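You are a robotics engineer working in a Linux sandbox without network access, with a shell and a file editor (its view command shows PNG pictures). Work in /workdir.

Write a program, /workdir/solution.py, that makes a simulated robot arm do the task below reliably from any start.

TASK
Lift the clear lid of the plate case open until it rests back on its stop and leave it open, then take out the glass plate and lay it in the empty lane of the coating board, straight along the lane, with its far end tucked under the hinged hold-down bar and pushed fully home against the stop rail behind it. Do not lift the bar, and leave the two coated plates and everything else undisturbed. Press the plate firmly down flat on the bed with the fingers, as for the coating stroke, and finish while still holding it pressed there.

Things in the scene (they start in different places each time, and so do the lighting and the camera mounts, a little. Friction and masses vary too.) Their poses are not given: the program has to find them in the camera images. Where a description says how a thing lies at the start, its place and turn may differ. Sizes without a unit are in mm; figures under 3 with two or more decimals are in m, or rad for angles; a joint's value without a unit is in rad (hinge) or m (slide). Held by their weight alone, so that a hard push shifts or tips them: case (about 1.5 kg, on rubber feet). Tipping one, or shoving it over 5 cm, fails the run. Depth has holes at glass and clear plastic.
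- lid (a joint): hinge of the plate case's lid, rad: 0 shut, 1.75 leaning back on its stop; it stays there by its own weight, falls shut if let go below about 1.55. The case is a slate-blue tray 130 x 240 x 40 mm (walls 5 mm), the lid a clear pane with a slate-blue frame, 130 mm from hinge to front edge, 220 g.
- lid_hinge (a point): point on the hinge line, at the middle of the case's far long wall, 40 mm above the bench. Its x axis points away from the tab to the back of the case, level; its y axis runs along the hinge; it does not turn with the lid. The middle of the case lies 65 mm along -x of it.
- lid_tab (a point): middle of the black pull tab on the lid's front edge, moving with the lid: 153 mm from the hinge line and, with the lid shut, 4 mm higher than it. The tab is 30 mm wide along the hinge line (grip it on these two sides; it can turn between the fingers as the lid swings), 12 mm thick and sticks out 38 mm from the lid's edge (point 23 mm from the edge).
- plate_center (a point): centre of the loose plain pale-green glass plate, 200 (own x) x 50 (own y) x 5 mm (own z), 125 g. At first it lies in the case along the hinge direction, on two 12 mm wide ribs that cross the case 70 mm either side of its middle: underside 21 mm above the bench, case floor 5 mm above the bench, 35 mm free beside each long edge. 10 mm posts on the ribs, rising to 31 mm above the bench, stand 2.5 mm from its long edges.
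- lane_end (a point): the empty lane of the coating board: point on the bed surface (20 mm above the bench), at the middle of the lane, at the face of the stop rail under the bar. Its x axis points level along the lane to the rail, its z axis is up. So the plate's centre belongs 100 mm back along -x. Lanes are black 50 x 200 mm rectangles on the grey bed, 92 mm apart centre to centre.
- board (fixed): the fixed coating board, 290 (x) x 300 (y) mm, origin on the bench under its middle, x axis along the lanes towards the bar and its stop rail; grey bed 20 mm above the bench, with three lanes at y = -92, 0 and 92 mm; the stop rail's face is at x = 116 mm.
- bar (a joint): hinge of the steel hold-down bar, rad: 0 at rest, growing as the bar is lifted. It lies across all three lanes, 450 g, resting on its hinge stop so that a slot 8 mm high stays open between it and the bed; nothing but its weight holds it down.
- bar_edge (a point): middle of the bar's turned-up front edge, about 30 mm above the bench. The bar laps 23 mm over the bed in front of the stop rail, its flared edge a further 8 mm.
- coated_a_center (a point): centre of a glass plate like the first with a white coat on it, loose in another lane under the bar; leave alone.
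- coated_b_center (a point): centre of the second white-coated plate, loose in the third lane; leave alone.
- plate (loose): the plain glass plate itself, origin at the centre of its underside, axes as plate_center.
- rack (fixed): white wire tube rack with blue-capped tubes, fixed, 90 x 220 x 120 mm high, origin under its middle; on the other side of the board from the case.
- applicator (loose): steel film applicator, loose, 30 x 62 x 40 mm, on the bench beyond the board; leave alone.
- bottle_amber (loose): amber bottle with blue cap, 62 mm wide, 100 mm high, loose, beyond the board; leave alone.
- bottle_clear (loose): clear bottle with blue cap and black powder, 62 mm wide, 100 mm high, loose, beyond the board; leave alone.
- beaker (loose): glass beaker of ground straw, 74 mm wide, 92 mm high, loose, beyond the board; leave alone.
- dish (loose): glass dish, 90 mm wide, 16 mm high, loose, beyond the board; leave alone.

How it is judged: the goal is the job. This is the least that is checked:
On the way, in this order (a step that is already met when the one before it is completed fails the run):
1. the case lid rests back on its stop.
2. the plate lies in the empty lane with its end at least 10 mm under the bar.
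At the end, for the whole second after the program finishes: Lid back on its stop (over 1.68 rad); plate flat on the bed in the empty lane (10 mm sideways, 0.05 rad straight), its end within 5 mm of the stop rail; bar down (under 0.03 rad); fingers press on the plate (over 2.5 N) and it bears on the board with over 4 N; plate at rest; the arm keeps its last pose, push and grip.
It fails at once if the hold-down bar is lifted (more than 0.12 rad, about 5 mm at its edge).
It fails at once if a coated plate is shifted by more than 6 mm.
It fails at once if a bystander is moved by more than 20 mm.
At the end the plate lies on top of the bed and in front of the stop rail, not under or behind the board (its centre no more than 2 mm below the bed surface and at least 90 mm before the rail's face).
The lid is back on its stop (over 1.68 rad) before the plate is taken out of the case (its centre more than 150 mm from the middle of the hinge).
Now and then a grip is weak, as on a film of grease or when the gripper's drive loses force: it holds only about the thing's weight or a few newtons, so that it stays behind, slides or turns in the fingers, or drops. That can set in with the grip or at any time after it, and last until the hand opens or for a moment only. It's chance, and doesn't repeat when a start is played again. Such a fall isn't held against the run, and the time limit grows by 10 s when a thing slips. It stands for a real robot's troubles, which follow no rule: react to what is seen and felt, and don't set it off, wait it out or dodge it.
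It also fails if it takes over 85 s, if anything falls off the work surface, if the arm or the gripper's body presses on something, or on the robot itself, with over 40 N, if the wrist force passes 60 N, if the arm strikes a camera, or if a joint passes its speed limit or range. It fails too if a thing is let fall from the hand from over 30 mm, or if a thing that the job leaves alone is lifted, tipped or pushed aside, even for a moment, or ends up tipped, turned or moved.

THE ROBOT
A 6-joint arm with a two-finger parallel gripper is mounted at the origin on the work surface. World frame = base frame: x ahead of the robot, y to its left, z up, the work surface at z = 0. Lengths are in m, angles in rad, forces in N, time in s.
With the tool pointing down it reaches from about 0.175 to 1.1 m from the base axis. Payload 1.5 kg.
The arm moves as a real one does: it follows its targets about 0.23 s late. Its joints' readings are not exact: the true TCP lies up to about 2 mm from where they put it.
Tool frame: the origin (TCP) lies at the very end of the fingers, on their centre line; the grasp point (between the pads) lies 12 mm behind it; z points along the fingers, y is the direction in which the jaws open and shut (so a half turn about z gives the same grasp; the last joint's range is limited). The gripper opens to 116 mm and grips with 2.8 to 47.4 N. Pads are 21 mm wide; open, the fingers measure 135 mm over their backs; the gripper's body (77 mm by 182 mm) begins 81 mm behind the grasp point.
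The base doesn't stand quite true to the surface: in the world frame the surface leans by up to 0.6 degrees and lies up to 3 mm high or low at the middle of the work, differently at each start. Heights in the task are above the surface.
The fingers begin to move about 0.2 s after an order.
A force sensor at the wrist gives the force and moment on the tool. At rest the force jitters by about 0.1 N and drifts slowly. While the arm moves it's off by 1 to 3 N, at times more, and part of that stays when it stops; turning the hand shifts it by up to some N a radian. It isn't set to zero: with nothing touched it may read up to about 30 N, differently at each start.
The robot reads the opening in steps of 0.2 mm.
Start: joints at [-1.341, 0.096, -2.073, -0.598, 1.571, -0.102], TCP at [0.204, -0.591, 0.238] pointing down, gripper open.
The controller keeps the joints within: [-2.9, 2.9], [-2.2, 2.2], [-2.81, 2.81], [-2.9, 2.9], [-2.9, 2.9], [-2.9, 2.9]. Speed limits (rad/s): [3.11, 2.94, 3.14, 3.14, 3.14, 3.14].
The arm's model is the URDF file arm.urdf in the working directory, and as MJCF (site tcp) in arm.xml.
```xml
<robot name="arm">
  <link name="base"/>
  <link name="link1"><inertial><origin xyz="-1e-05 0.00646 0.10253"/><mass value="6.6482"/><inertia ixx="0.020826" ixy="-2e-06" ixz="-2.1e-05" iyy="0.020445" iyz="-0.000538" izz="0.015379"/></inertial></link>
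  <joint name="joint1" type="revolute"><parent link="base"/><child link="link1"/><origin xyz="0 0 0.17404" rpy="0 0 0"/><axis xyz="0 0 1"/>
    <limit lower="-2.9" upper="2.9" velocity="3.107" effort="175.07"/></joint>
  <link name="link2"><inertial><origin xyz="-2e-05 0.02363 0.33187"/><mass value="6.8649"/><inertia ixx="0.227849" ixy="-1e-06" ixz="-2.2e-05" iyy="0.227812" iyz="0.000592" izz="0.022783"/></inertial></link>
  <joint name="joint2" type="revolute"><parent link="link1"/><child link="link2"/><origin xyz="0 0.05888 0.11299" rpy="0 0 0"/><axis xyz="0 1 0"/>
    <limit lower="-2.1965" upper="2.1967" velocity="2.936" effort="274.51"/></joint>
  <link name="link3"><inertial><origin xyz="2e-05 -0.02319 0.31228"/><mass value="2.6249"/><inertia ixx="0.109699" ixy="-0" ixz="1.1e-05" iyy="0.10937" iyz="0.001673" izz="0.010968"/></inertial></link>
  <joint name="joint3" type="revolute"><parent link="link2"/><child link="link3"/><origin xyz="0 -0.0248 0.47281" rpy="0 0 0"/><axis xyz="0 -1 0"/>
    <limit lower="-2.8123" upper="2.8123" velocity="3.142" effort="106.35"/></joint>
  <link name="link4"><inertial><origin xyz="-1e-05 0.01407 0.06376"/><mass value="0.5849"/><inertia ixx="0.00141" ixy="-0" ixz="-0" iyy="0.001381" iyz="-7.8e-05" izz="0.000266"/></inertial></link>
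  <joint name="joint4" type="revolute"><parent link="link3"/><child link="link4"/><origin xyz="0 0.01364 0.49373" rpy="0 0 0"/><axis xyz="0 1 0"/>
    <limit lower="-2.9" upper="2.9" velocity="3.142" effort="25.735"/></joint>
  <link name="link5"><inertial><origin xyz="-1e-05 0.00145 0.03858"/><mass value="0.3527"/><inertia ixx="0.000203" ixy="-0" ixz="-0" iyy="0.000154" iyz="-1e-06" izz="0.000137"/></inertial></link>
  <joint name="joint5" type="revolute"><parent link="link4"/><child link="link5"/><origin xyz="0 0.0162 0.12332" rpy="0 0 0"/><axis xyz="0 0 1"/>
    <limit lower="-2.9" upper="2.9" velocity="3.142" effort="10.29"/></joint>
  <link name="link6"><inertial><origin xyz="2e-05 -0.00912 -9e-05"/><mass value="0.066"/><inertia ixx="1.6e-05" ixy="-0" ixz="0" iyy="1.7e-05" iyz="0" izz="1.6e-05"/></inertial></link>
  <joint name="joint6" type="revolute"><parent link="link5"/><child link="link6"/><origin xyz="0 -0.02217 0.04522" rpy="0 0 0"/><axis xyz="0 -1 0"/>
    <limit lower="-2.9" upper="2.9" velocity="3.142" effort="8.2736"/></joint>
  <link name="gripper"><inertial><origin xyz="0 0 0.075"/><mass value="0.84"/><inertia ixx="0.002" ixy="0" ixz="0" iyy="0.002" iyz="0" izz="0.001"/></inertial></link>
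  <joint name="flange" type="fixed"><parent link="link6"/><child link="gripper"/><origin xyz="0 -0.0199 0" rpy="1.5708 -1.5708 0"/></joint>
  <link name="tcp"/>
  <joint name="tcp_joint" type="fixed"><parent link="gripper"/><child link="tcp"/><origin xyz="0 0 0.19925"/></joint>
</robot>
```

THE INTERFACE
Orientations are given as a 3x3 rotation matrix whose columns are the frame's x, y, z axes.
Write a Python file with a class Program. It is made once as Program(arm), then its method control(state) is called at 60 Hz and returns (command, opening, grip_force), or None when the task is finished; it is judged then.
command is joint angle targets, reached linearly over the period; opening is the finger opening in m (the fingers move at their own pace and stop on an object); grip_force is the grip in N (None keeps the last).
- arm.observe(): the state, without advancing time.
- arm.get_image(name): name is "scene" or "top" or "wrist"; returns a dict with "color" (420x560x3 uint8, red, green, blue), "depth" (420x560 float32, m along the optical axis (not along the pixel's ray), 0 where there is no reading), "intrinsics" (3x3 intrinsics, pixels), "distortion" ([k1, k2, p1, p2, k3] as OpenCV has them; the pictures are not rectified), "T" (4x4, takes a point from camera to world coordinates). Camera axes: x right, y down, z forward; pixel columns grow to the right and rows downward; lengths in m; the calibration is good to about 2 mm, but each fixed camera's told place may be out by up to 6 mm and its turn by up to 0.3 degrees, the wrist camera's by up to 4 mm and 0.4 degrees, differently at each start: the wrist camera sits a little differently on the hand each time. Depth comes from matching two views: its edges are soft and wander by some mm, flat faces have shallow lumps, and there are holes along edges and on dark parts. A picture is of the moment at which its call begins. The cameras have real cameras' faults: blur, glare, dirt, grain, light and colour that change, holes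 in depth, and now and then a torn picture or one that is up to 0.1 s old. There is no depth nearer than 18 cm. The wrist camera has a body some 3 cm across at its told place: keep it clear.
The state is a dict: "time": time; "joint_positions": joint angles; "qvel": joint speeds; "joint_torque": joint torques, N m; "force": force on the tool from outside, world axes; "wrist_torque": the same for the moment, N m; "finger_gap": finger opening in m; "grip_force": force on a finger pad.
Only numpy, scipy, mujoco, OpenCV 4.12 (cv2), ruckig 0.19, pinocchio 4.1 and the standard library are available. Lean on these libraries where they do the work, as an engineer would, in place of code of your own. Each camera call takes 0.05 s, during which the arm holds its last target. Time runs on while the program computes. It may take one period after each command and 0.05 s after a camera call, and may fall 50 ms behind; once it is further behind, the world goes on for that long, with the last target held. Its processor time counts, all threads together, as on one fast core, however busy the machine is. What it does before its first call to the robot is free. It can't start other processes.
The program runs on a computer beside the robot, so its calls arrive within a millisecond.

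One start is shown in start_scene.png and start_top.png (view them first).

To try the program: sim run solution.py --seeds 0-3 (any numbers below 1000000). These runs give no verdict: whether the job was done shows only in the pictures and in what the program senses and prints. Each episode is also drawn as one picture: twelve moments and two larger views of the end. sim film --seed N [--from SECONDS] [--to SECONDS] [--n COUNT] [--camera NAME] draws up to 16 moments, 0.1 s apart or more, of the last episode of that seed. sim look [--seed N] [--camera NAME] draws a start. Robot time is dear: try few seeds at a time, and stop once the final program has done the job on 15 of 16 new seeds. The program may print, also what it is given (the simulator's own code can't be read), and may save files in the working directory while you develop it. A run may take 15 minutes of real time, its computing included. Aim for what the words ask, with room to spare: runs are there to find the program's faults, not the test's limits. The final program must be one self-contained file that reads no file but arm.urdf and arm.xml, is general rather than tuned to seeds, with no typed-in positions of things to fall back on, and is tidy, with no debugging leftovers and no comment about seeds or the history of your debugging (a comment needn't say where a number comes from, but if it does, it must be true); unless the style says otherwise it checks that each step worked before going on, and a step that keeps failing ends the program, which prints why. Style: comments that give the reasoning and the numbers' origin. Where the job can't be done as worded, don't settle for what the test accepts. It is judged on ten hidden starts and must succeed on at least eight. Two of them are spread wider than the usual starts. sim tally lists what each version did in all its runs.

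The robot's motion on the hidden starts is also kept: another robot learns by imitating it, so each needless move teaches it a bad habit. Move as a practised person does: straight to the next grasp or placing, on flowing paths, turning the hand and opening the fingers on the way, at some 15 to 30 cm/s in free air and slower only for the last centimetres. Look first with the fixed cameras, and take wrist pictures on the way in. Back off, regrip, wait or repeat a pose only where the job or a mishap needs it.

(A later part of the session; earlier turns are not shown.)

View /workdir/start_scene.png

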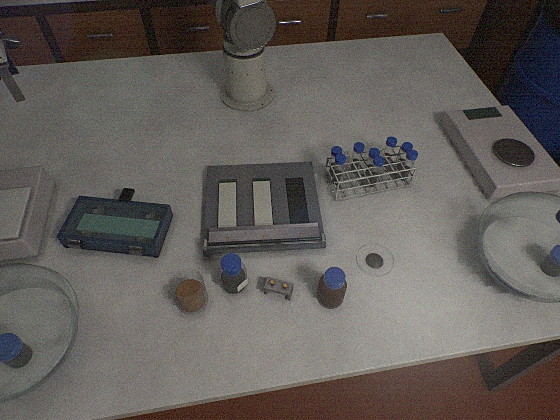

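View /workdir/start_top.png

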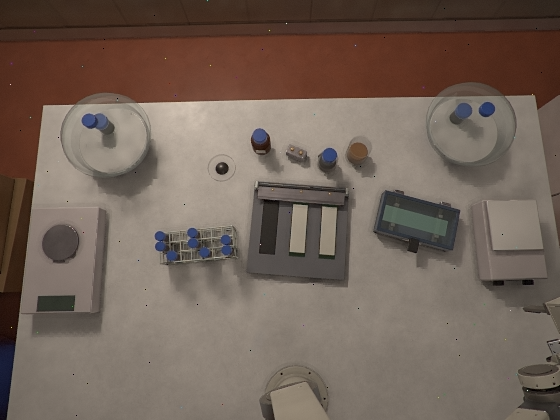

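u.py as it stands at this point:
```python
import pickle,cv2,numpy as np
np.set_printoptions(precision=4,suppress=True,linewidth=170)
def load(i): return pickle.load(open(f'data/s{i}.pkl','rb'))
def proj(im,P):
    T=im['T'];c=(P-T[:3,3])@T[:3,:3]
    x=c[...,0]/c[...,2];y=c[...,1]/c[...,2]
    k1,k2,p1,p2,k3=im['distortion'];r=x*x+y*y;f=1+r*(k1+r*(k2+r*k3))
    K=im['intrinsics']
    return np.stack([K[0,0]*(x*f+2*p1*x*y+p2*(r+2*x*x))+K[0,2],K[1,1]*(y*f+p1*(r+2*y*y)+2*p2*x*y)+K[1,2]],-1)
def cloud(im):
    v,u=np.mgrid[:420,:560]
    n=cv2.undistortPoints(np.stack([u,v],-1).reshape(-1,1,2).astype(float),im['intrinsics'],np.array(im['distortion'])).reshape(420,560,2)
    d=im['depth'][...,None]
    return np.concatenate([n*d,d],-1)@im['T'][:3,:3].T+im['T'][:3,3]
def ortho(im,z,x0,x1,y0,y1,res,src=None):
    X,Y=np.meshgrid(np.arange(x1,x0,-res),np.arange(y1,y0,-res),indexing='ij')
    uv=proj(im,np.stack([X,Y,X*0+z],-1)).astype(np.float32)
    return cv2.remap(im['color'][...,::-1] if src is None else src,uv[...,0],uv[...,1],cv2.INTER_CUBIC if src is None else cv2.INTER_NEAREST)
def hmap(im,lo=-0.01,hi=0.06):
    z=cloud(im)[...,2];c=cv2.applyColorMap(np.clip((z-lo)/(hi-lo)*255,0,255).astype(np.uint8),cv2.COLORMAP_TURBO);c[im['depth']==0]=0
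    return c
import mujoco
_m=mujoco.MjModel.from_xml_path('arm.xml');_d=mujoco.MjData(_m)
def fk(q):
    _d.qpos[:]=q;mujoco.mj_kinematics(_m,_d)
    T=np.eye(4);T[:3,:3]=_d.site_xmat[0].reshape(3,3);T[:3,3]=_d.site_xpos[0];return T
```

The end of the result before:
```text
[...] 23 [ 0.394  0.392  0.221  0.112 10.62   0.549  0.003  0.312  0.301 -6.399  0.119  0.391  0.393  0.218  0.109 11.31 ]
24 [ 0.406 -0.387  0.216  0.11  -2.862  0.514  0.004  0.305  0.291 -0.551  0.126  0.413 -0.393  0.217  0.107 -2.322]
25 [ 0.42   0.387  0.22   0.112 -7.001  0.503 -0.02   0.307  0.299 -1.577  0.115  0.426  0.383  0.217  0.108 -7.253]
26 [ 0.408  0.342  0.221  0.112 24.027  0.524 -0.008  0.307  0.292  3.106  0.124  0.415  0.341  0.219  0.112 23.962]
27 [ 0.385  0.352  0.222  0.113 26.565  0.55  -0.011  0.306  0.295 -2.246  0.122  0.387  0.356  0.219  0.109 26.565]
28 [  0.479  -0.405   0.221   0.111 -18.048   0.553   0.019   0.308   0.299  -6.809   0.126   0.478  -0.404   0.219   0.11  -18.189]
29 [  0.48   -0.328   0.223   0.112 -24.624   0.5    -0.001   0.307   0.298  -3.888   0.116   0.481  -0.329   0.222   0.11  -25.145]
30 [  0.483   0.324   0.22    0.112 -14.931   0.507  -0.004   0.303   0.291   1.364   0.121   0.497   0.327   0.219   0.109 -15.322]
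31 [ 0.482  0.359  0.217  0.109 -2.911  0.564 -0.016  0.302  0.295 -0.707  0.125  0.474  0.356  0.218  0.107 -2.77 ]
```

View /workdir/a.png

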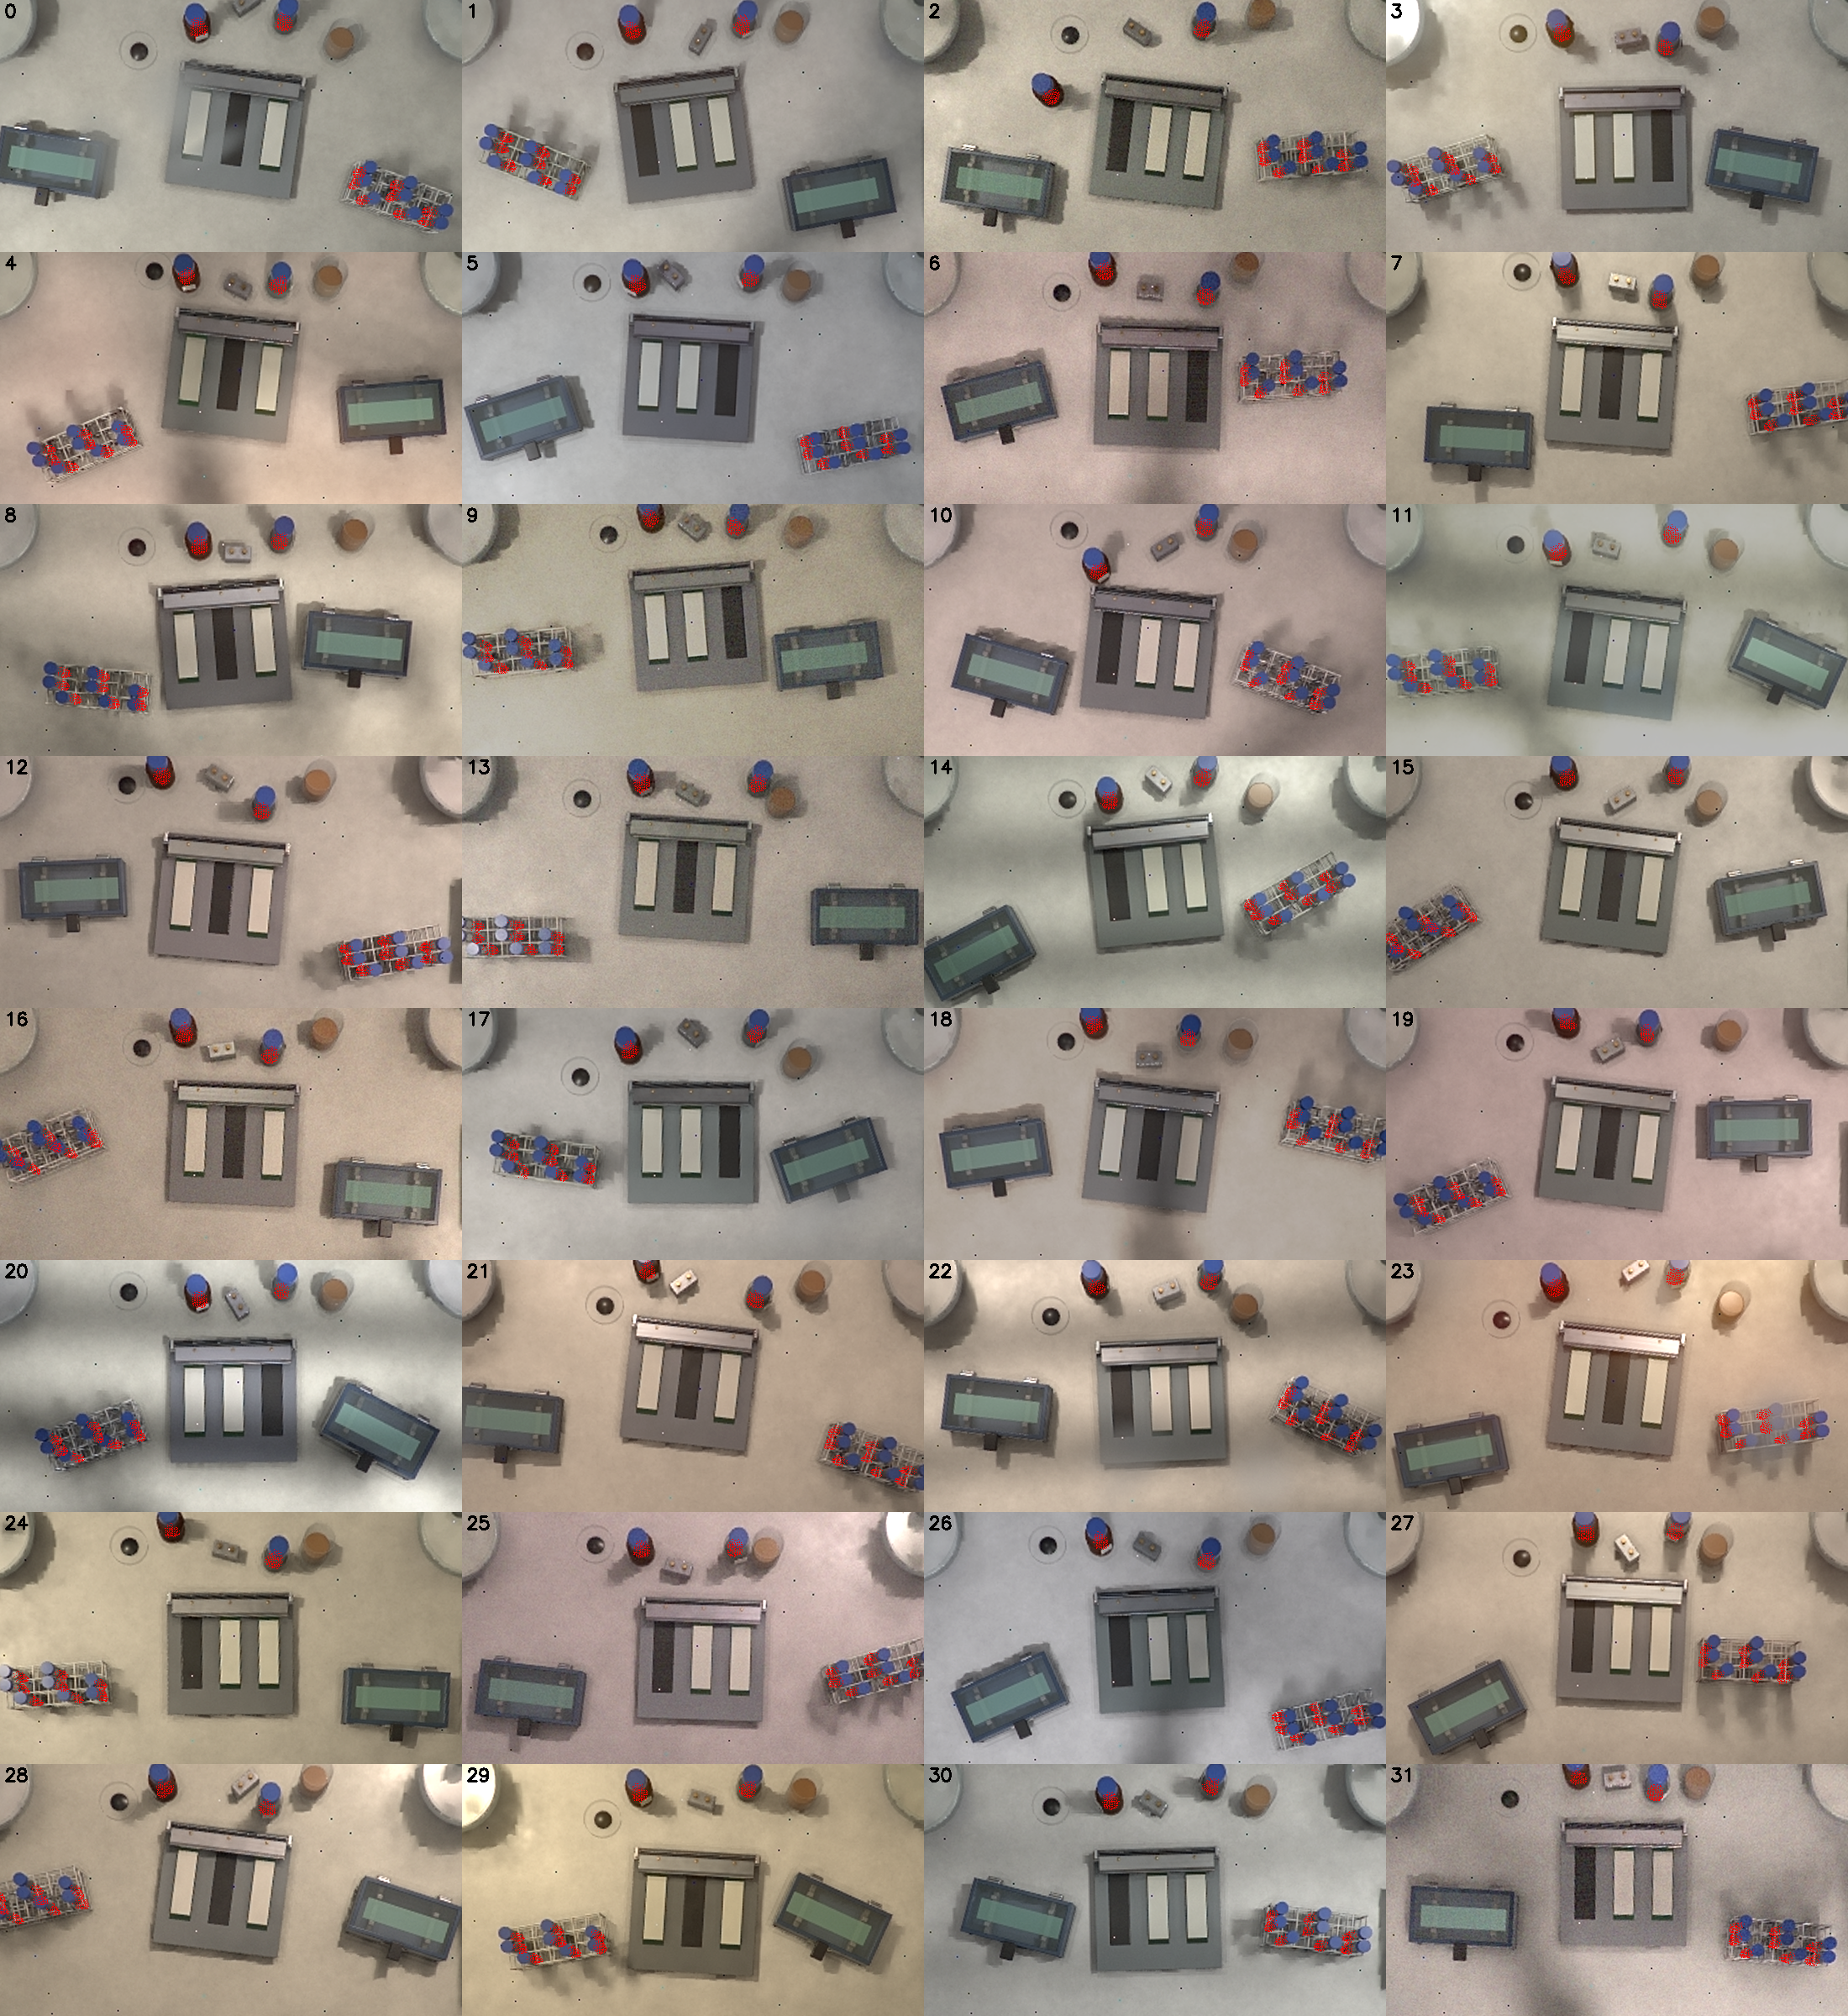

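```bash
cd /workdir; cat > t.py <<'E'
from u import *
log,ims=pickle.load(open('data/e1.pkl','rb'))
out=[]
for k in (0,2):
  row=[]
  for cam in('scene','top'):
    im=ims[k][0][cam];T=fk(ims[k][1]['joint_positions']);S=4
    c0=proj(im,T[:3,3]+[0,0,.1]).astype(int);x0,y0=c0[0]-110,max(0,c0[1]-90)
    c=cv2.resize(np.clip(im['color'][y0:y0+180,x0:x0+220,::-1]*1.4,0,255).astype(np.uint8),None,fx=S,fy=S,interpolation=cv2.INTER_CUBIC)
    P=np.array([[x,y,z] for x in(-.0385,.0385) for y in(-.091,.091) for z in(-.093,-.199)]+[[0,0,0]])
    uv=((proj(im,P@T[:3,:3].T+T[:3,3])-[x0,y0]+.5)*S).astype(int)
    for a in range(8):
        for b in(1,2,4):
            if a^b>a: cv2.line(c,tuple(map(int,uv[a])),tuple(map(int,uv[a^b])),(0,0,255),1)
    cv2.circle(c,tuple(map(int,uv[8])),3,(0,255,0),-1);row.append(c)
    Q=(cloud(im)[im['depth']>0]-T[:3,3])@T[:3,:3];Q=Q[(abs(Q[:,0])<.06)&(abs(Q[:,1])<.12)]
    for z in np.arange(-.2,-.06,.01):
        q=Q[(Q[:,2]>z)&(Q[:,2]<z+.01)]
        if len(q)>5 and cam=='scene': print(k,cam,round(z,3),len(q),np.percentile(q[:,0],[2,50,98]),np.percentile(q[:,1],[1,50,99]))
  out.append(np.hstack(row))
cv2.imwrite('a.png',np.vstack(out))
E
python3 t.py
```

View /workdir/a.png

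```text
0 scene -0.2 2850 [-0.0183  0.0125  0.0238] [-0.0854  0.0109  0.0881]
0 scene -0.19 938 [-0.0312  0.0223  0.0246] [-0.0895  0.0013  0.0888]
0 scene -0.18 870 [-0.0109  0.022   0.0246] [-0.0884  0.0062  0.0872]
0 scene -0.17 863 [0.0147 0.022  0.0242] [-0.0876  0.001   0.0887]
0 scene -0.16 785 [0.017  0.022  0.0245] [-0.087  -0.001   0.0881]
0 scene -0.15 738 [0.018  0.0217 0.0244] [-0.0853  0.0043  0.0863]
0 scene -0.14 747 [0.0141 0.0219 0.0242] [-0.0872  0.0061  0.0876]
0 scene -0.13 732 [0.0152 0.0224 0.0247] [-0.0866  0.0009  0.0898]
0 scene -0.12 346 [0.0133 0.0211 0.0238] [-0.0899  0.0037  0.0905]
0 scene -0.11 149 [-0.0038  0.0162  0.0206] [-0.1005  0.0144  0.0893]
0 scene -0.1 57 [-0.022   0.0098  0.0173] [-0.1014 -0.0346  0.0884]
0 scene -0.09 48 [-0.0113  0.0021  0.0104] [-0.0859  0.0153  0.0884]
0 scene -0.08 43 [-0.0149  0.001   0.0092] [-0.0896  0.0645  0.0926]
0 scene -0.07 56 [-0.0219  0.0018  0.0096] [-0.0869  0.064   0.0946]
0 scene -0.06 56 [-0.0337  0.0057  0.0103] [-0.0808  0.0629  0.0714]
2 scene -0.2 1500 [-0.021  -0.0032  0.0162] [-0.0033  0.0613  0.0914]
2 scene -0.19 274 [-0.0233 -0.0024  0.0185] [-0.023   0.0901  0.0924]
2 scene -0.18 268 [-0.0221 -0.0023  0.02  ] [-0.0276  0.0904  0.0926]
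2 scene -0.17 233 [-0.0227 -0.0006  0.0207] [-0.0024  0.0912  0.0931]
2 scene -0.16 190 [-0.0232 -0.0026  0.0225] [0.0049 0.091  0.0923]
2 scene -0.15 214 [-0.0264 -0.0036  0.021 ] [-0.0184  0.0907  0.0926]
2 scene -0.14 188 [-0.029  -0.0019  0.019 ] [0.0168 0.0913 0.0933]
2 scene -0.13 205 [-0.0369 -0.0087  0.0183] [-0.006   0.0904  0.0931]
2 scene -0.12 270 [-0.0517 -0.038   0.0171] [-0.0138  0.0134  0.0922]
2 scene -0.11 91 [-0.0541 -0.0368  0.0189] [-0.0595  0.0136  0.0858]
2 scene -0.1 37 [-0.0564 -0.0349  0.0312] [-0.0746  0.0011  0.0803]
2 scene -0.09 20 [-0.0578 -0.0309  0.0174] [-0.0455 -0.0002  0.0722]
2 scene -0.08 14 [-0.0585 -0.0287  0.0335] [-0.109  -0.0179  0.0639]
2 scene -0.07 15 [-0.0567 -0.0117  0.0309] [-0.1113  0.0414  0.0566]
2 scene -0.06 12 [-0.0143 -0.0014  0.0201] [0.0336 0.0474 0.0515]
```

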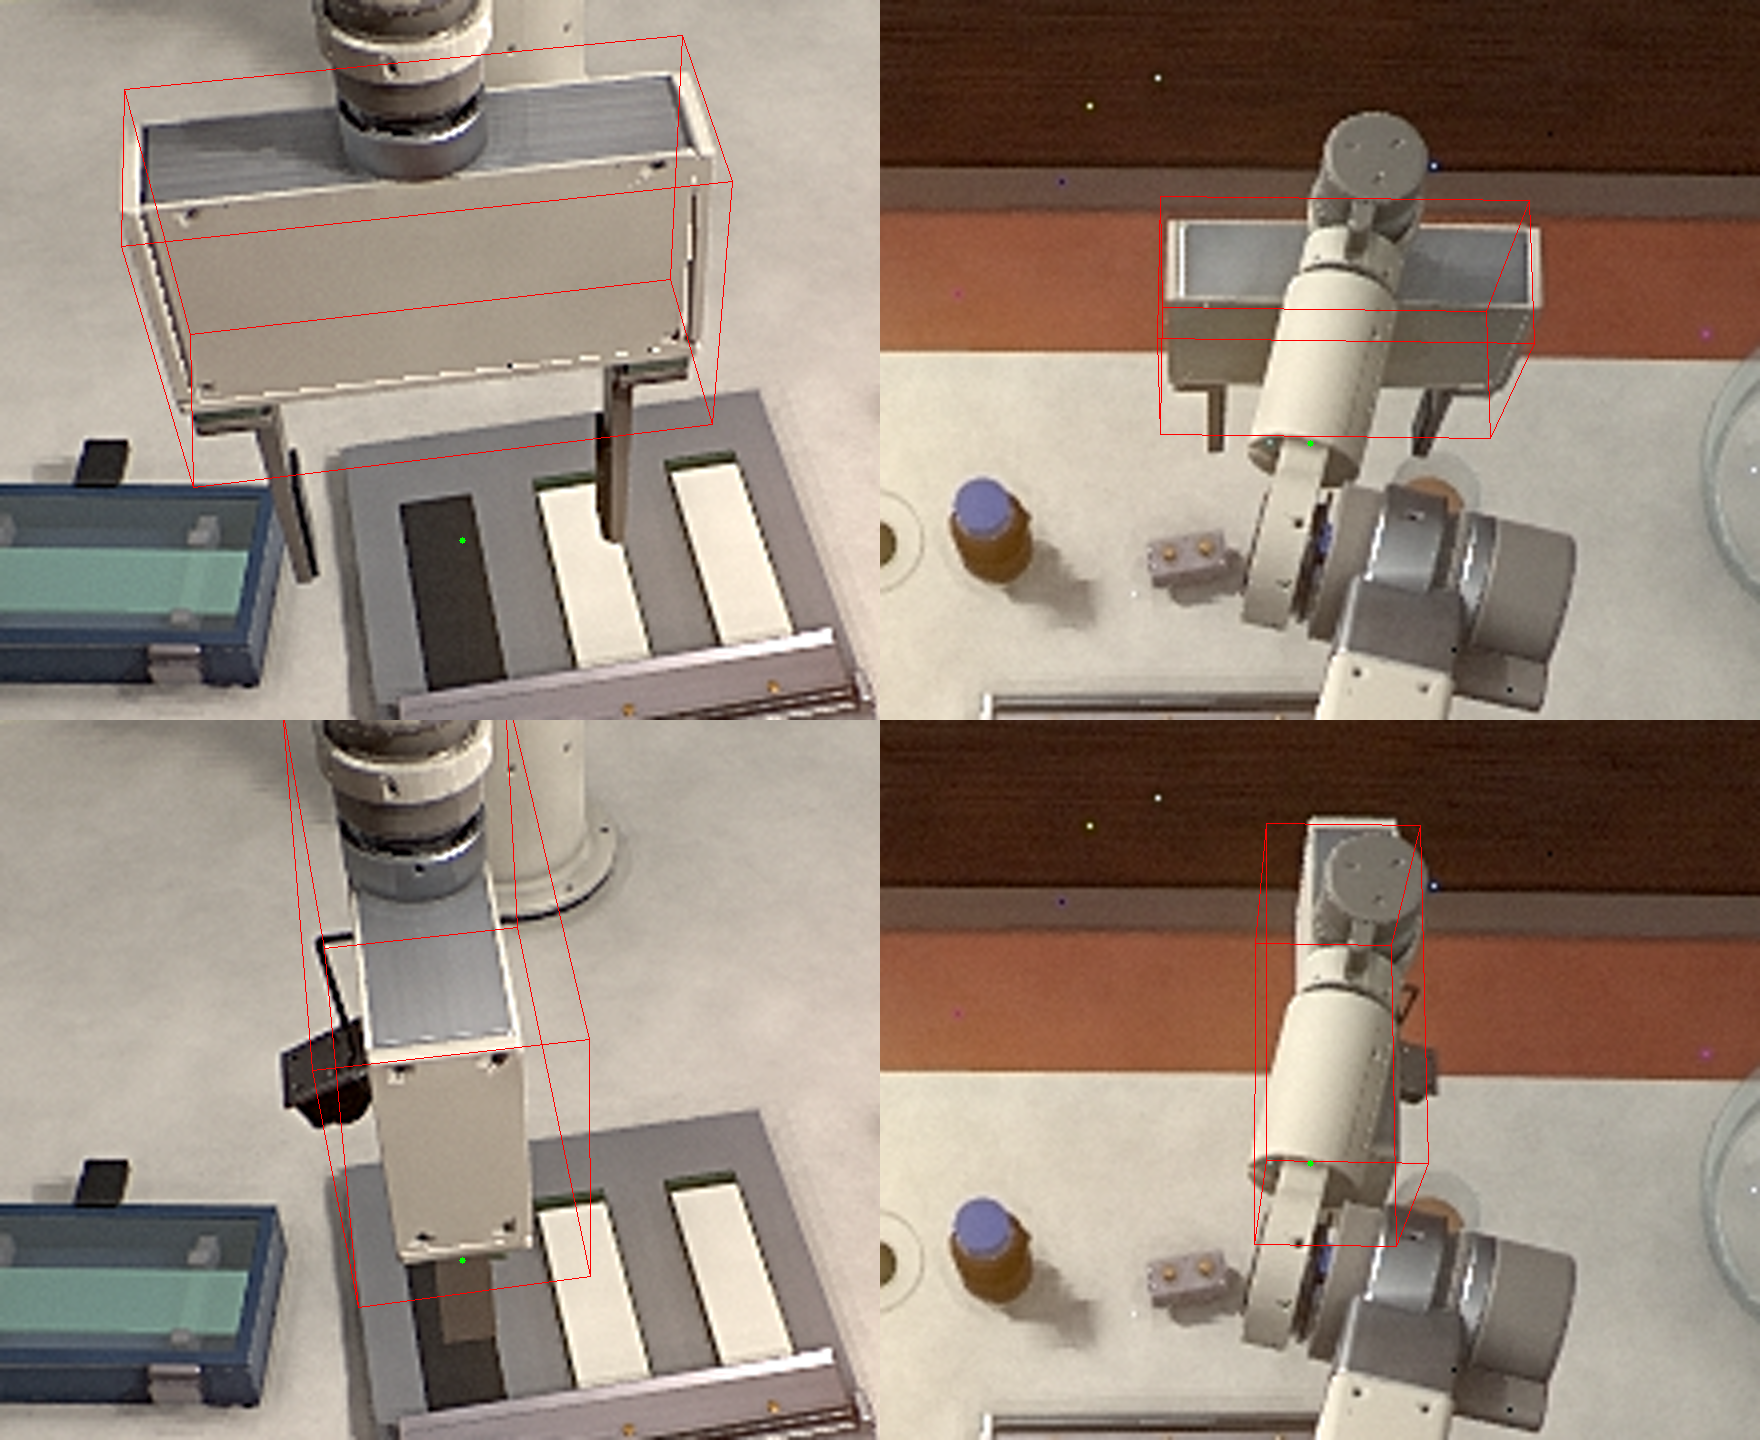

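```bash
cd /workdir; cat > t.py <<'E'
from u import *
from scipy import signal,optimize
log,ims=pickle.load(open('data/e1.pkl','rb'));log=np.array(log);log=log[log[:,0]<3.85]
t=np.arange(0,3.8,1/600)
# command issued at t is reached at t+1/60, held during camera calls
tt=[];cc=[]
for k in range(1,len(log)):
    t0=log[k,0]
    tt+=[t0+1e-6,t0+1/60];cc+=[log[k-1,12],log[k,12]]
u=np.interp(t,tt,cc)-log[0,12];v=log[:,14];y=log[:,13]-log[0,13]
def sim(p,den):
    o=signal.lsim(([1],den(p)),u,t)[1];return np.interp(log[:,0]-p[0],t,o)
for name,den,p0 in(('1',lambda p:[p[1],1],[.1,.1]),('2',lambda p:[p[2],p[1],1],[.03,.2,.01]),('3',lambda p:[p[3],p[2],p[1],1],[.01,.2,.01,.0002])):
    r=optimize.least_squares(lambda p:sim(p,den)-y,p0,x_scale=p0);print(name,r.x,r.fun.std(),np.roots(den(r.x)))
E
python3 t.py
```

```text
1 [0.113 0.114] 0.001732055812497565 [-8.7747]
2 [0.045  0.1814 0.0104] 0.001545549863119261 [-8.7211+4.4806j -8.7211-4.4806j]
3 [0.045  0.1814 0.0104 0.    ] 0.0015455726743485092 [-35251.2795+0.j         -8.7239+4.4802j     -8.7239-4.4802j]
scipy/optimize/_lsq/trf.py:527: RuntimeWarning: overflow encountered in dot
  cost_new = 0.5 * np.dot(f_new, f_new)
scipy/signal/_ltisys.py:1970: RuntimeWarning: overflow encountered in matmul
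  xout[i] = xout[i-1] @ Ad + U[i-1] @ Bd0 + U[i] @ Bd1
scipy/signal/_ltisys.py:1972: RuntimeWarning: invalid value encountered in matmul
  yout = squeeze(xout @ C.T) + squeeze(U @ D.T)
```

```bash
cd /workdir; sed -i 's/    t0=log\[k,0\]/    t0=log[k+1,0]-1\/60 if k+1<len(log) else log[k,0]/' t.py; cat >> t.py <<'E'
r=optimize.least_squares(lambda p:sim(p,lambda p:[p[2],p[1],1])-y,[.03,.2,.01],x_scale=[.03,.2,.01]);print(r.fun[::8]*1000)
E
python3 t.py 2>/dev/null
```

```text
1 [0.1037 0.1207] 0.0009764235937716649 [-8.287]
2 [0.0585 0.1657 0.0066] 0.0008592369902688418 [-14.8072 -10.185 ]
3 [0.0266 0.1976 0.0123 0.0003] 0.0008546398629984014 [-14.0063+12.2047j -14.0063-12.2047j  -8.587  +0.j    ]
[ 0.      0.0033  0.4675  2.6265  2.269   0.7282 -0.4858 -1.1559 -0.4685 -0.4487  0.0023  0.3343  0.5774  0.6709  0.4878 -0.0815 -0.0142 -0.2639 -0.6572 -1.0634 -0.7542
  0.2186  0.8362  1.0077  0.9134  0.6698  0.3928  0.1863  0.072 ]
```

```bash
cd /workdir; cat > t.py <<'E'
from u import *
# align all start pictures on the fingers and average them, to read off the fingers' outline
ims=[];
for i in range(32):
    d=load(i);g=np.log(np.mean([x['color'].astype(np.float32).mean(2) for x in d['wrist']],0)+10);ims.append(g)
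ref=ims[2];S=[]
def gr(g): return np.hypot(cv2.Sobel(g,cv2.CV_32F,1,0),cv2.Sobel(g,cv2.CV_32F,0,1))
for g in ims:
    s=[]
    for (x0,x1) in((185,215),(342,380)):
        r=cv2.matchTemplate(gr(g)[215:285,x0-12:x1+12],gr(ref)[227:273,x0:x1],cv2.TM_CCOEFF_NORMED);r=cv2.resize(r,None,fx=8,fy=8,interpolation=cv2.INTER_CUBIC)
        _,m,_,l=cv2.minMaxLoc(r);s+=[(l[0]+.5)/8-.5-12,(l[1]+.5)/8-.5-12,m]
    S.append(s)
S=np.array(S);print(S,S.mean(0),S.std(0))
K=8;o=[]
d=load(0);im=d['wrist'][0];T=fk(d['state']['joint_positions'])
for j,(x0,sg) in enumerate(((130,-1),(330,1))):
    acc=0
    for g,s in zip(ims,S):
        dx,dy=s[3*j:3*j+2]-S.mean(0)[3*j:3*j+2]
        X,Y=np.meshgrid(x0+dx+np.arange(110*K)/K,220+dy+np.arange(115*K)/K);a=cv2.remap(g,X.astype(np.float32),Y.astype(np.float32),cv2.INTER_CUBIC);acc=acc+a
    c=cv2.cvtColor(cv2.normalize(acc,None,0,255,cv2.NORM_MINMAX).astype(np.uint8),cv2.COLOR_GRAY2BGR)
    P=np.array([[x,sg*y,z] for x in(-.0105,.0105) for y in(.058,.0675) for z in np.arange(0,-.09,-.01)])
    for p in proj(im,P@T[:3,:3].T+T[:3,3]): cv2.circle(c,(int((p[0]-x0)*K),int((p[1]-220)*K)),2,(0,0,255),-1)
    o.append(c)
cv2.imwrite('a.png',np.hstack(o))
E
python3 t.py
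```

View /workdir/a.png

```text
[[-0.1875  0.6875  0.7155  1.3125 -0.6875  0.8856]
 [-4.8125 -0.6875  0.9048 -3.5625 -1.4375  0.9781]
 [ 0.0625 -0.0625  0.9993 -0.0625 -0.0625  0.9998]
 [-1.9375 -2.3125  0.9474  0.5625 -3.4375  0.845 ]
 [-0.5625 -5.0625  0.8442 -1.1875 -6.5625  0.9224]
 [-0.0625 -7.5625  0.8765  0.8125 -8.1875  0.863 ]
 [-0.6875 -1.1875  0.968   2.4375 -2.5625  0.9053]
 [-2.8125 -2.1875  0.9275 -0.9375 -3.4375  0.9574]
 [-3.1875 -1.6875  0.8138 -1.4375 -1.4375  0.9515]
 [ 0.5625 -2.9375  0.9703  2.4375 -3.5625  0.9381]
 [-4.0625 -0.8125  0.7913 -4.1875 -1.8125  0.857 ]
 [ 1.0625  0.3125  0.6997  0.8125 -0.0625  0.8149]
 [-2.8125 -3.5625  0.7903  0.3125 -4.1875  0.8131]
 [ 0.8125 -2.1875  0.8086  3.4375 -2.8125  0.7516]
 [-0.4375 -0.5625  0.8926  0.8125 -1.5625  0.8236]
 [-6.8125 -2.4375  0.8612 -3.8125 -2.6875  0.8229]
 [-2.5625  0.5625  0.8094 -0.1875  0.4375  0.9124]
 [-3.1875 -5.1875  0.8559  0.6875 -4.9375  0.7913]
 [-1.1875  0.9375  0.9764  1.0625  0.4375  0.8756]
 [-3.9375 -2.5625  0.8861 -2.8125 -2.3125  0.8926]
 [-1.8125 -2.1875  0.7746  0.6875 -3.1875  0.835 ]
 [-1.4375 -4.1875  0.6323  0.9375 -5.0625  0.9085]
 [-0.1875 -1.6875  0.9541 -0.1875 -3.1875  0.9285]
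 [-1.6875 -0.3125  0.86    1.8125 -0.4375  0.8259]
 [-5.3125 -7.4375  0.6639 -4.0625 -8.4375  0.7757]
 [-4.6875 -0.6875  0.8726 -3.5625 -1.5625  0.8478]
 [-2.5625  1.0625  0.9438 -1.5625  1.0625  0.984 ]
 [ 2.1875 -3.9375  0.9074  2.5625 -5.1875  0.8859]
 [-3.1875 -6.5625  0.8839 -2.5625 -7.0625  0.8891]
 [-1.4375  1.1875  0.9     0.8125 -0.6875  0.8758]
 [-0.8125 -1.3125  0.8449 -1.4375 -2.3125  0.8941]
 [ 2.0625 -5.6875  0.8372  4.1875 -6.1875  0.7249]] [-1.7383 -2.1953  0.8567 -0.1836 -2.9102  0.8743] [2.1125 2.4236 0.0893 2.2016 2.4805 0.0656]
```

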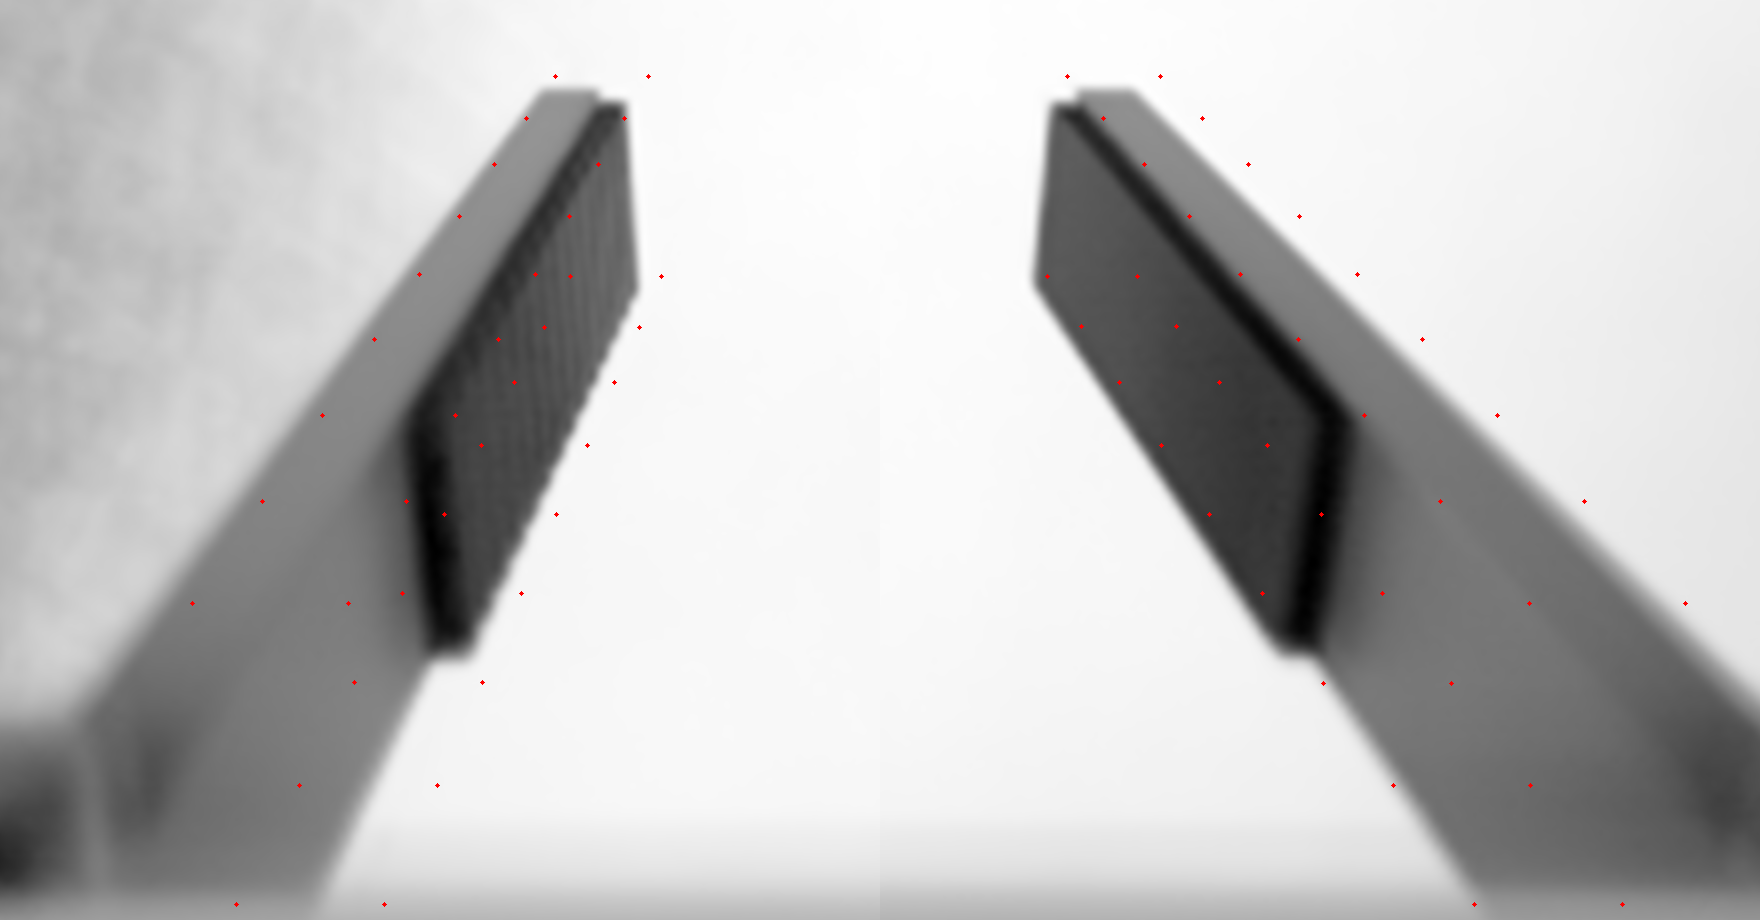

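```bash
cd /workdir; cat > vis.py <<'E'
import cv2
import mujoco
import numpy as np
from ruckig import InputParameter, Ruckig, Trajectory
from scipy.optimize import least_squares
from scipy.spatial.transform import Rotation

cv2.setNumThreads(1)
MM = 1e-3


def frame(x=0.0, y=0.0, z=0.0, yaw=0.0, pitch=0.0, roll=0.0):
    T = np.eye(4)
    T[:3, :3] = Rotation.from_euler("ZYX", [yaw, pitch, roll]).as_matrix()
    T[:3, 3] = x, y, z
    return T


def coords(T):
    return np.r_[T[:3, 3], Rotation.from_matrix(T[:3, :3]).as_euler("ZYX")]


def apply(T, points):
    return np.asarray(points) @ T[:3, :3].T + T[:3, 3]


def wrap(angle, period=2 * np.pi):
    return (angle + period / 2) % period - period / 2


inv = np.linalg.inv


class View:
    _rays = {}

    def __init__(self, image, T):
        self.color, self.depth, self.T = image["color"], image["depth"], T
        self.K = np.asarray(image["intrinsics"], float)
        self.distortion = np.asarray(image["distortion"], float)

    def project(self, points):
        local = apply(inv(self.T), points)
        x, y = (local[..., i] / np.maximum(local[..., 2], 0.01) for i in (0, 1))
        k1, k2, p1, p2, k3 = self.distortion
        r = x * x + y * y
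        f = 1 + r * (k1 + r * (k2 + r * k3))
        x, y = x * f + 2 * p1 * x * y + p2 * (r + 2 * x * x), y * f + 2 * p2 * x * y + p1 * (r + 2 * y * y)
        return np.stack([self.K[0, 0] * x + self.K[0, 2], self.K[1, 1] * y + self.K[1, 2]], -1)

    def sample(self, signal, points):
        return remap(signal, self.project(points))

    def cloud(self, step=1):
        key = self.K.tobytes(), step
        if key not in self._rays:
            v, u = np.mgrid[:self.depth.shape[0]:step, :self.depth.shape[1]:step].astype(float)
            xy = cv2.undistortPoints(np.stack([u, v], -1).reshape(-1, 1, 2), self.K, self.distortion)
            self._rays[key] = np.dstack([xy.reshape(*u.shape, 2), np.ones_like(u)])
        depth = self.depth[::step, ::step, None]
        return apply(self.T, self._rays[key] * np.where(depth > 0, depth, np.nan))

    def bench_plane(self):
        p = self.cloud(5).reshape(-1, 3)
        p = p[(abs(p[:, 2]) < 0.025) & (p[:, 0] > 0.1) & (p[:, 0] < 0.9) & (abs(p[:, 1]) < 0.6)]
        A = np.c_[p[:, :2], np.ones(len(p))]
        keep = abs(p[:, 2] - np.percentile(p[:, 2], 30)) < 0.009
        for _ in range(4):
            plane = np.linalg.lstsq(A[keep], p[keep, 2], rcond=None)[0]
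            error = p[:, 2] - A @ plane
            keep = abs(error) < 2.5 * error[keep].std()
        return plane

    def darkness(self):
        grey = cv2.cvtColor(self.color, cv2.COLOR_RGB2GRAY).astype(np.float32)
        return -grey / max(np.percentile(grey[::8, ::8], 75), 1.0)

    def holes(self):
        return (self.depth == 0).astype(np.float32)

    def greenness(self):
        r, g, b = cv2.split(cv2.GaussianBlur(self.color.astype(np.float32), (0, 0), 0.7))
        return 4 * (g - 0.75 * r - 0.25 * b) / (g + 20)


def remap(signal, pixels):
    pixels = np.asarray(pixels, np.float32)
    flat = pixels.reshape(-1, pixels.shape[-2], 2)
    out = cv2.remap(signal, flat, None, cv2.INTER_LINEAR, borderMode=cv2.BORDER_CONSTANT, borderValue=np.nan)
    return out.reshape(pixels.shape[:-1])


def rectangle(x0, x1, y0, y1, z):
    c = np.array([[x0, y0, z], [x1, y0, z], [x1, y1, z], [x0, y1, z]]) * MM
    return np.stack([c, np.roll(c, -1, 0)], 1)


def pieces(segments, length=12 * MM):
    out = []
    for a, b in segments:
        n = max(1, round(np.linalg.norm(b - a) / length))
        s = (np.arange(n)[:, None] + np.linspace(0.1, 0.9, 5)) / n
        out.append(a + s[..., None] * (b - a))
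    return np.concatenate(out)


def find_edges(view, signal, strips, reach):
    pixels = view.project(strips)
    along = pixels[:, -1] - pixels[:, 0]
    outward = np.c_[-along[:, 1], along[:, 0]] / np.linalg.norm(along, axis=1)[:, None]
    steps = np.arange(-reach - 1.5, reach + 1.6, 0.5)
    profile = remap(signal, pixels[:, :, None] + steps[:, None] * outward[:, None, None]).mean(1)
    drop = np.nan_to_num(profile[:, :-4] - profile[:, 4:])
    drop[:, 1:-1] = (drop[:, :-2] + 2 * drop[:, 1:-1] + drop[:, 2:]) / 4
    best = drop[:, 1:-1].argmax(1) + 1
    left, mid, right = (drop[np.arange(len(best)), best + k] for k in (-1, 0, 1))
    found = (mid > 0.05) & (mid >= left) & (mid >= right)
    offset = steps[best + 2] + 0.25 * (right - left) / np.maximum(2 * mid - left - right, 1e-6)
    return found, outward, (pixels[:, 2] * outward).sum(1) + offset


def fit_outline(parts, pose, spread, reaches, debug=None):
    spread = np.asarray(spread, float)
    free = spread > 0
    parts = [(view, signal, pieces(segments)) for view, signal, segments in parts]

    def moved(x):
        step = np.zeros(6)
        step[free] = x * spread[free]
        return pose @ frame(*step)

    def misses(x):
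        T = moved(x)
        return np.concatenate([(view.project(apply(T, p)) * n).sum(1) - at for view, p, n, at in edges])

    def cost(x, scale):
        e = misses(x) / scale
        return np.r_[np.sign(e) * np.sqrt(np.log1p(e * e)), x]

    x = np.zeros(free.sum())
    for reach in reaches:
        edges = []
        for view, signal, strips in parts:
            found, outward, at = find_edges(view, signal, apply(moved(x), strips), reach)
            edges.append((view, strips[found, 2], outward[found], at[found]))
        x = least_squares(cost, x, args=(reach / 4,), max_nfev=6, xtol=1e-2).x
    if debug is not None: debug.append((edges, misses(x)))
    return moved(x), np.sum(abs(misses(x)) < 1.0) / sum(len(p[2]) for p in parts)


def finger_outline(gap):
    out = []
    for side in (1, -1):
        h = 0.5 * gap / MM
        lines = np.array([[(10.2, h, -0.5), (-10.2, h, -0.5)], [(-10.2, h, -0.5), (-10.2, h, -50)],
                          [(10.5, h + 12.5, -75), (10.5, h + 8, 0)], [(10.5, h + 8, 0), (10.5, h + 2.5, 0)],
                          [(-10.5, h + 2.5, -55), (-10.5, h + 2.5, -80)]]) * MM * [1, side, 1]
        out += list(lines[:, ::side])
    return np.array(out)
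E
cat > t.py <<'E'
from u import *
from vis import *
import time
X=[];E=[]
for i in range(32):
  d=load(i);o=[]
  for im in d['wrist']:
    T=fk(d['state']['joint_positions']);v=View(im,np.eye(4));t=time.time();dbg=[]
    seg=apply(inv(im['T'])@T,finger_outline(.116))
    D,s=fit_outline([(v,v.darkness(),seg)],np.eye(4),[.003]*3+[.004]*3,(11,5,2.5),dbg)
    tip=apply(inv(im['T'])@T,[0,0,0]);e=(inv(T)@im['T'])[:3,:3]@(apply(D,tip)-tip)
    o+=[*e*1000,s]
  X.append(np.r_[coords(D)*1000,o[:3]]);print(i,np.round(o,2),np.round(coords(D)*1000,1),round(time.time()-t,3))
  st=pieces(seg)[:,2];r=np.full(len(st),np.nan)
  for p,m in zip(dbg[0][0][0][1],dbg[0][1]): r[np.argmin(np.linalg.norm(st-p,axis=1))]=m
  E.append(r)
print(np.mean(X,0),np.std(X,0));print(np.c_[apply(inv(T)@im['T'],st)*1000,np.nanmedian(E,0),np.isnan(E).sum(0)])
E
python3 t.py
```

```text
0 [-2.57 -0.78 -1.59  0.77 -2.57 -0.79 -1.61  0.77] [-0.6  2.8 -0.8 -1.9 -1.1 -0.4] 0.015
1 [-1.98 -4.52 -1.05  0.8  -1.98 -4.52 -1.05  0.77] [-3.9  2.2 -0.5 -0.9 -3.1  0.1] 0.021
2 [-3.35 -1.22  0.06  0.8  -3.37 -1.22  0.07  0.8 ] [-1.1  3.1  1.   1.7 -0.3 -0.5] 0.018
3 [-0.05 -1.83 -2.1   0.8  -0.05 -1.83 -2.1   0.8 ] [-1.6  0.6 -2.  -1.3 -1.2 -0.2] 0.022
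4 [ 0.41 -1.79  2.26  0.77  0.41 -1.79  2.26  0.77] [-1.6 -0.8  2.  -2.3 -1.3  0.7] 0.021
5 [ 2.52 -0.91  1.18  0.8   2.52 -0.91  1.17  0.8 ] [-0.8 -2.5  0.4  0.8 -0.2  1.3] 0.025
6 [-0.45 -0.68 -3.27  0.83 -0.45 -0.68 -3.28  0.8 ] [-0.6  1.3 -3.  -2.3 -0.9 -0.5] 0.021
7 [-0.46 -2.79 -1.52  0.77 -0.46 -2.79 -1.53  0.77] [-2.5  0.9 -1.4 -2.3 -1.6  0.1] 0.017
8 [-1.38 -3.15 -1.43  0.8  -1.38 -3.15 -1.43  0.8 ] [-2.9  1.7 -1.   2.7 -0.7 -0.2] 0.017
9 [-0.19 -0.17 -1.32  0.8  -0.19 -0.17 -1.36  0.8 ] [-0.1  0.6 -1.3  0.1 -0.2  0. ] 0.018
10 [-2.5  -4.46  1.18  0.8  -2.5  -4.46  1.17  0.8 ] [-4.1  2.1  1.8 -2.2 -2.2 -0.1] 0.025
11 [-3.5  -0.48  0.5   0.77 -3.5  -0.48  0.51  0.77] [-0.4  3.1  1.5  1.1 -0.3 -0.7] 0.023
12 [ 0.96 -2.34 -2.76  0.8   0.96 -2.34 -2.75  0.8 ] [-2.2 -0.3 -2.9  0.5 -0.7 -0.7] 0.028
13 [-0.28  0.29 -2.26  0.8  -0.28  0.29 -2.25  0.8 ] [ 0.3  0.9 -2.1  1.5  0.3 -0.1] 0.025
14 [-2.   -1.05 -1.04  0.8  -2.   -1.05 -1.08  0.8 ] [-0.9  2.1 -0.5 -0.5 -1.  -0.6] 0.026
15 [-0.04 -5.59 -2.88  0.8  -0.04 -5.59 -2.88  0.8 ] [-5.2  0.9 -2.8  0.8 -1.7  0.3] 0.025
16 [-2.4  -2.46 -2.7   0.8  -2.4  -2.47 -2.7   0.8 ] [-2.4  2.7 -1.9  1.8 -0.1 -1.7] 0.025
17 [ 1.94 -2.47 -3.06  0.8   1.94 -2.47 -3.06  0.8 ] [-2.3 -1.  -3.5  2.4 -0.5  0.2] 0.026
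18 [-2.67 -1.39 -2.87  0.83 -2.67 -1.39 -2.85  0.83] [-1.3  3.2 -2.   0.6 -0.4 -0.6] 0.023
19 [-1.14 -4.02 -0.35  0.8  -1.14 -4.02 -0.36  0.8 ] [-3.8  1.3 -0.1  2.2 -0.6  0.4] 0.026
20 [-0.26 -1.78 -2.05  0.77 -0.26 -1.78 -2.05  0.77] [-1.8  0.6 -1.9 -0.5 -0.1 -0.9] 0.026
21 [ 1.01 -1.51 -1.3   0.73  1.03 -1.51 -1.31  0.73] [-1.5 -0.4 -1.6  0.2  0.1  1.1] 0.028
22 [-1.59 -1.23  0.74  0.8  -1.58 -1.23  0.74  0.8 ] [-1.1  1.3  1.1 -1.6 -1.  -0.2] 0.025
23 [-1.3  -1.41 -3.87  0.77 -1.3  -1.41 -3.87  0.77] [-1.3  2.2 -3.3  1.2 -0.2 -0.6] 0.031
24 [ 2.97 -4.99  0.59  0.83  2.96 -5.    0.59  0.83] [-4.7 -3.  -0.3 -0.6 -1.7 -0.2] 0.032
25 [-1.92 -4.48 -0.77  0.8  -1.92 -4.48 -0.77  0.8 ] [-4.1  2.  -0.2 -1.7 -2.4 -0.6] 0.023
26 [-3.58 -2.9  -1.36  0.77 -3.59 -2.9  -1.35  0.77] [-2.6  3.6 -0.3  1.1 -1.2 -0.8] 0.03
27 [0.   0.7  0.81 0.83 0.   0.7  0.8  0.83] [ 0.5  0.   0.7 -0.7  1.   1.2] 0.022
28 [ 1.64 -3.52  1.24  0.8   1.64 -3.52  1.26  0.8 ] [-3.5 -1.5  0.7  0.6 -0.2  2.1] 0.019
29 [-2.28 -1.45 -2.33  0.8  -2.28 -1.47 -2.32  0.8 ] [-1.3  2.7 -1.6 -3.2 -1.2 -1. ] 0.02
30 [-2.38 -1.94  1.33  0.8  -2.37 -1.93  1.3   0.8 ] [-1.6  1.9  1.9 -1.  -2.  -0.3] 0.016
31 [ 1.68  1.14 -0.93  0.77  1.68  1.14 -0.94  0.77] [ 1.  -1.2 -1.4  2.4  1.2  1.1] 0.022
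[-1.8825  1.0276 -0.7816 -0.0436 -0.8086 -0.0654 -0.7846 -2.0377 -1.0286] [1.517  1.6749 1.5583 1.607  0.9102 0.7833 1.7628 1.64   1.5877]
[[  5.1     58.      -0.5     -0.0733   0.    ]
 [ -5.1     58.      -0.5     -0.1143   0.    ]
 [-10.2     58.      -6.6875   0.1738   0.    ]
 [-10.2     58.     -19.0625   0.1917   0.    ]
 [-10.2     58.     -31.4375   0.1838   0.    ]
 [-10.2     58.     -43.8125   0.2153   0.    ]
 [ 10.5     70.125  -68.75     2.5765   2.    ]
 [ 10.5     69.375  -56.25     1.8214   0.    ]
 [ 10.5     68.625  -43.75     1.1457   0.    ]
 [ 10.5     67.875  -31.25     0.6102   0.    ]
 [ 10.5     67.125  -18.75     0.1501   0.    ]
 [ 10.5     66.375   -6.25    -0.2368   0.    ]
 [ 10.5     63.25     0.       0.065    0.    ]
 [-10.5     60.5    -61.25     0.4659   0.    ]
 [-10.5     60.5    -73.75     0.5499   0.    ]
 [ -5.1    -58.      -0.5      0.0197   0.    ]
 [  5.1    -58.      -0.5      0.0291   0.    ]
 [-10.2    -58.     -43.8125   0.0668   0.    ]
 [-10.2    -58.     -31.4375   0.0055   0.    ]
 [-10.2    -58.     -19.0625   0.0512   0.    ]
 [-10.2    -58.      -6.6875   0.0389   0.    ]
 [ 10.5    -66.375   -6.25    -0.4488   0.    ]
 [ 10.5    -67.125  -18.75    -0.0434   0.    ]
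 [ 10.5    -67.875  -31.25     0.469    1.    ]
 [ 10.5    -68.625  -43.75     1.0309   2.    ]
 [ 10.5    -69.375  -56.25     1.7433   3.    ]
 [ 10.5    -70.125  -68.75     2.537    8.    ]
 [ 10.5    -63.25     0.      -0.0296   0.    ]
 [-10.5    -60.5    -73.75     0.7509   1.    ]
 [-10.5    -60.5    -61.25     0.6702   0.    ]]
```

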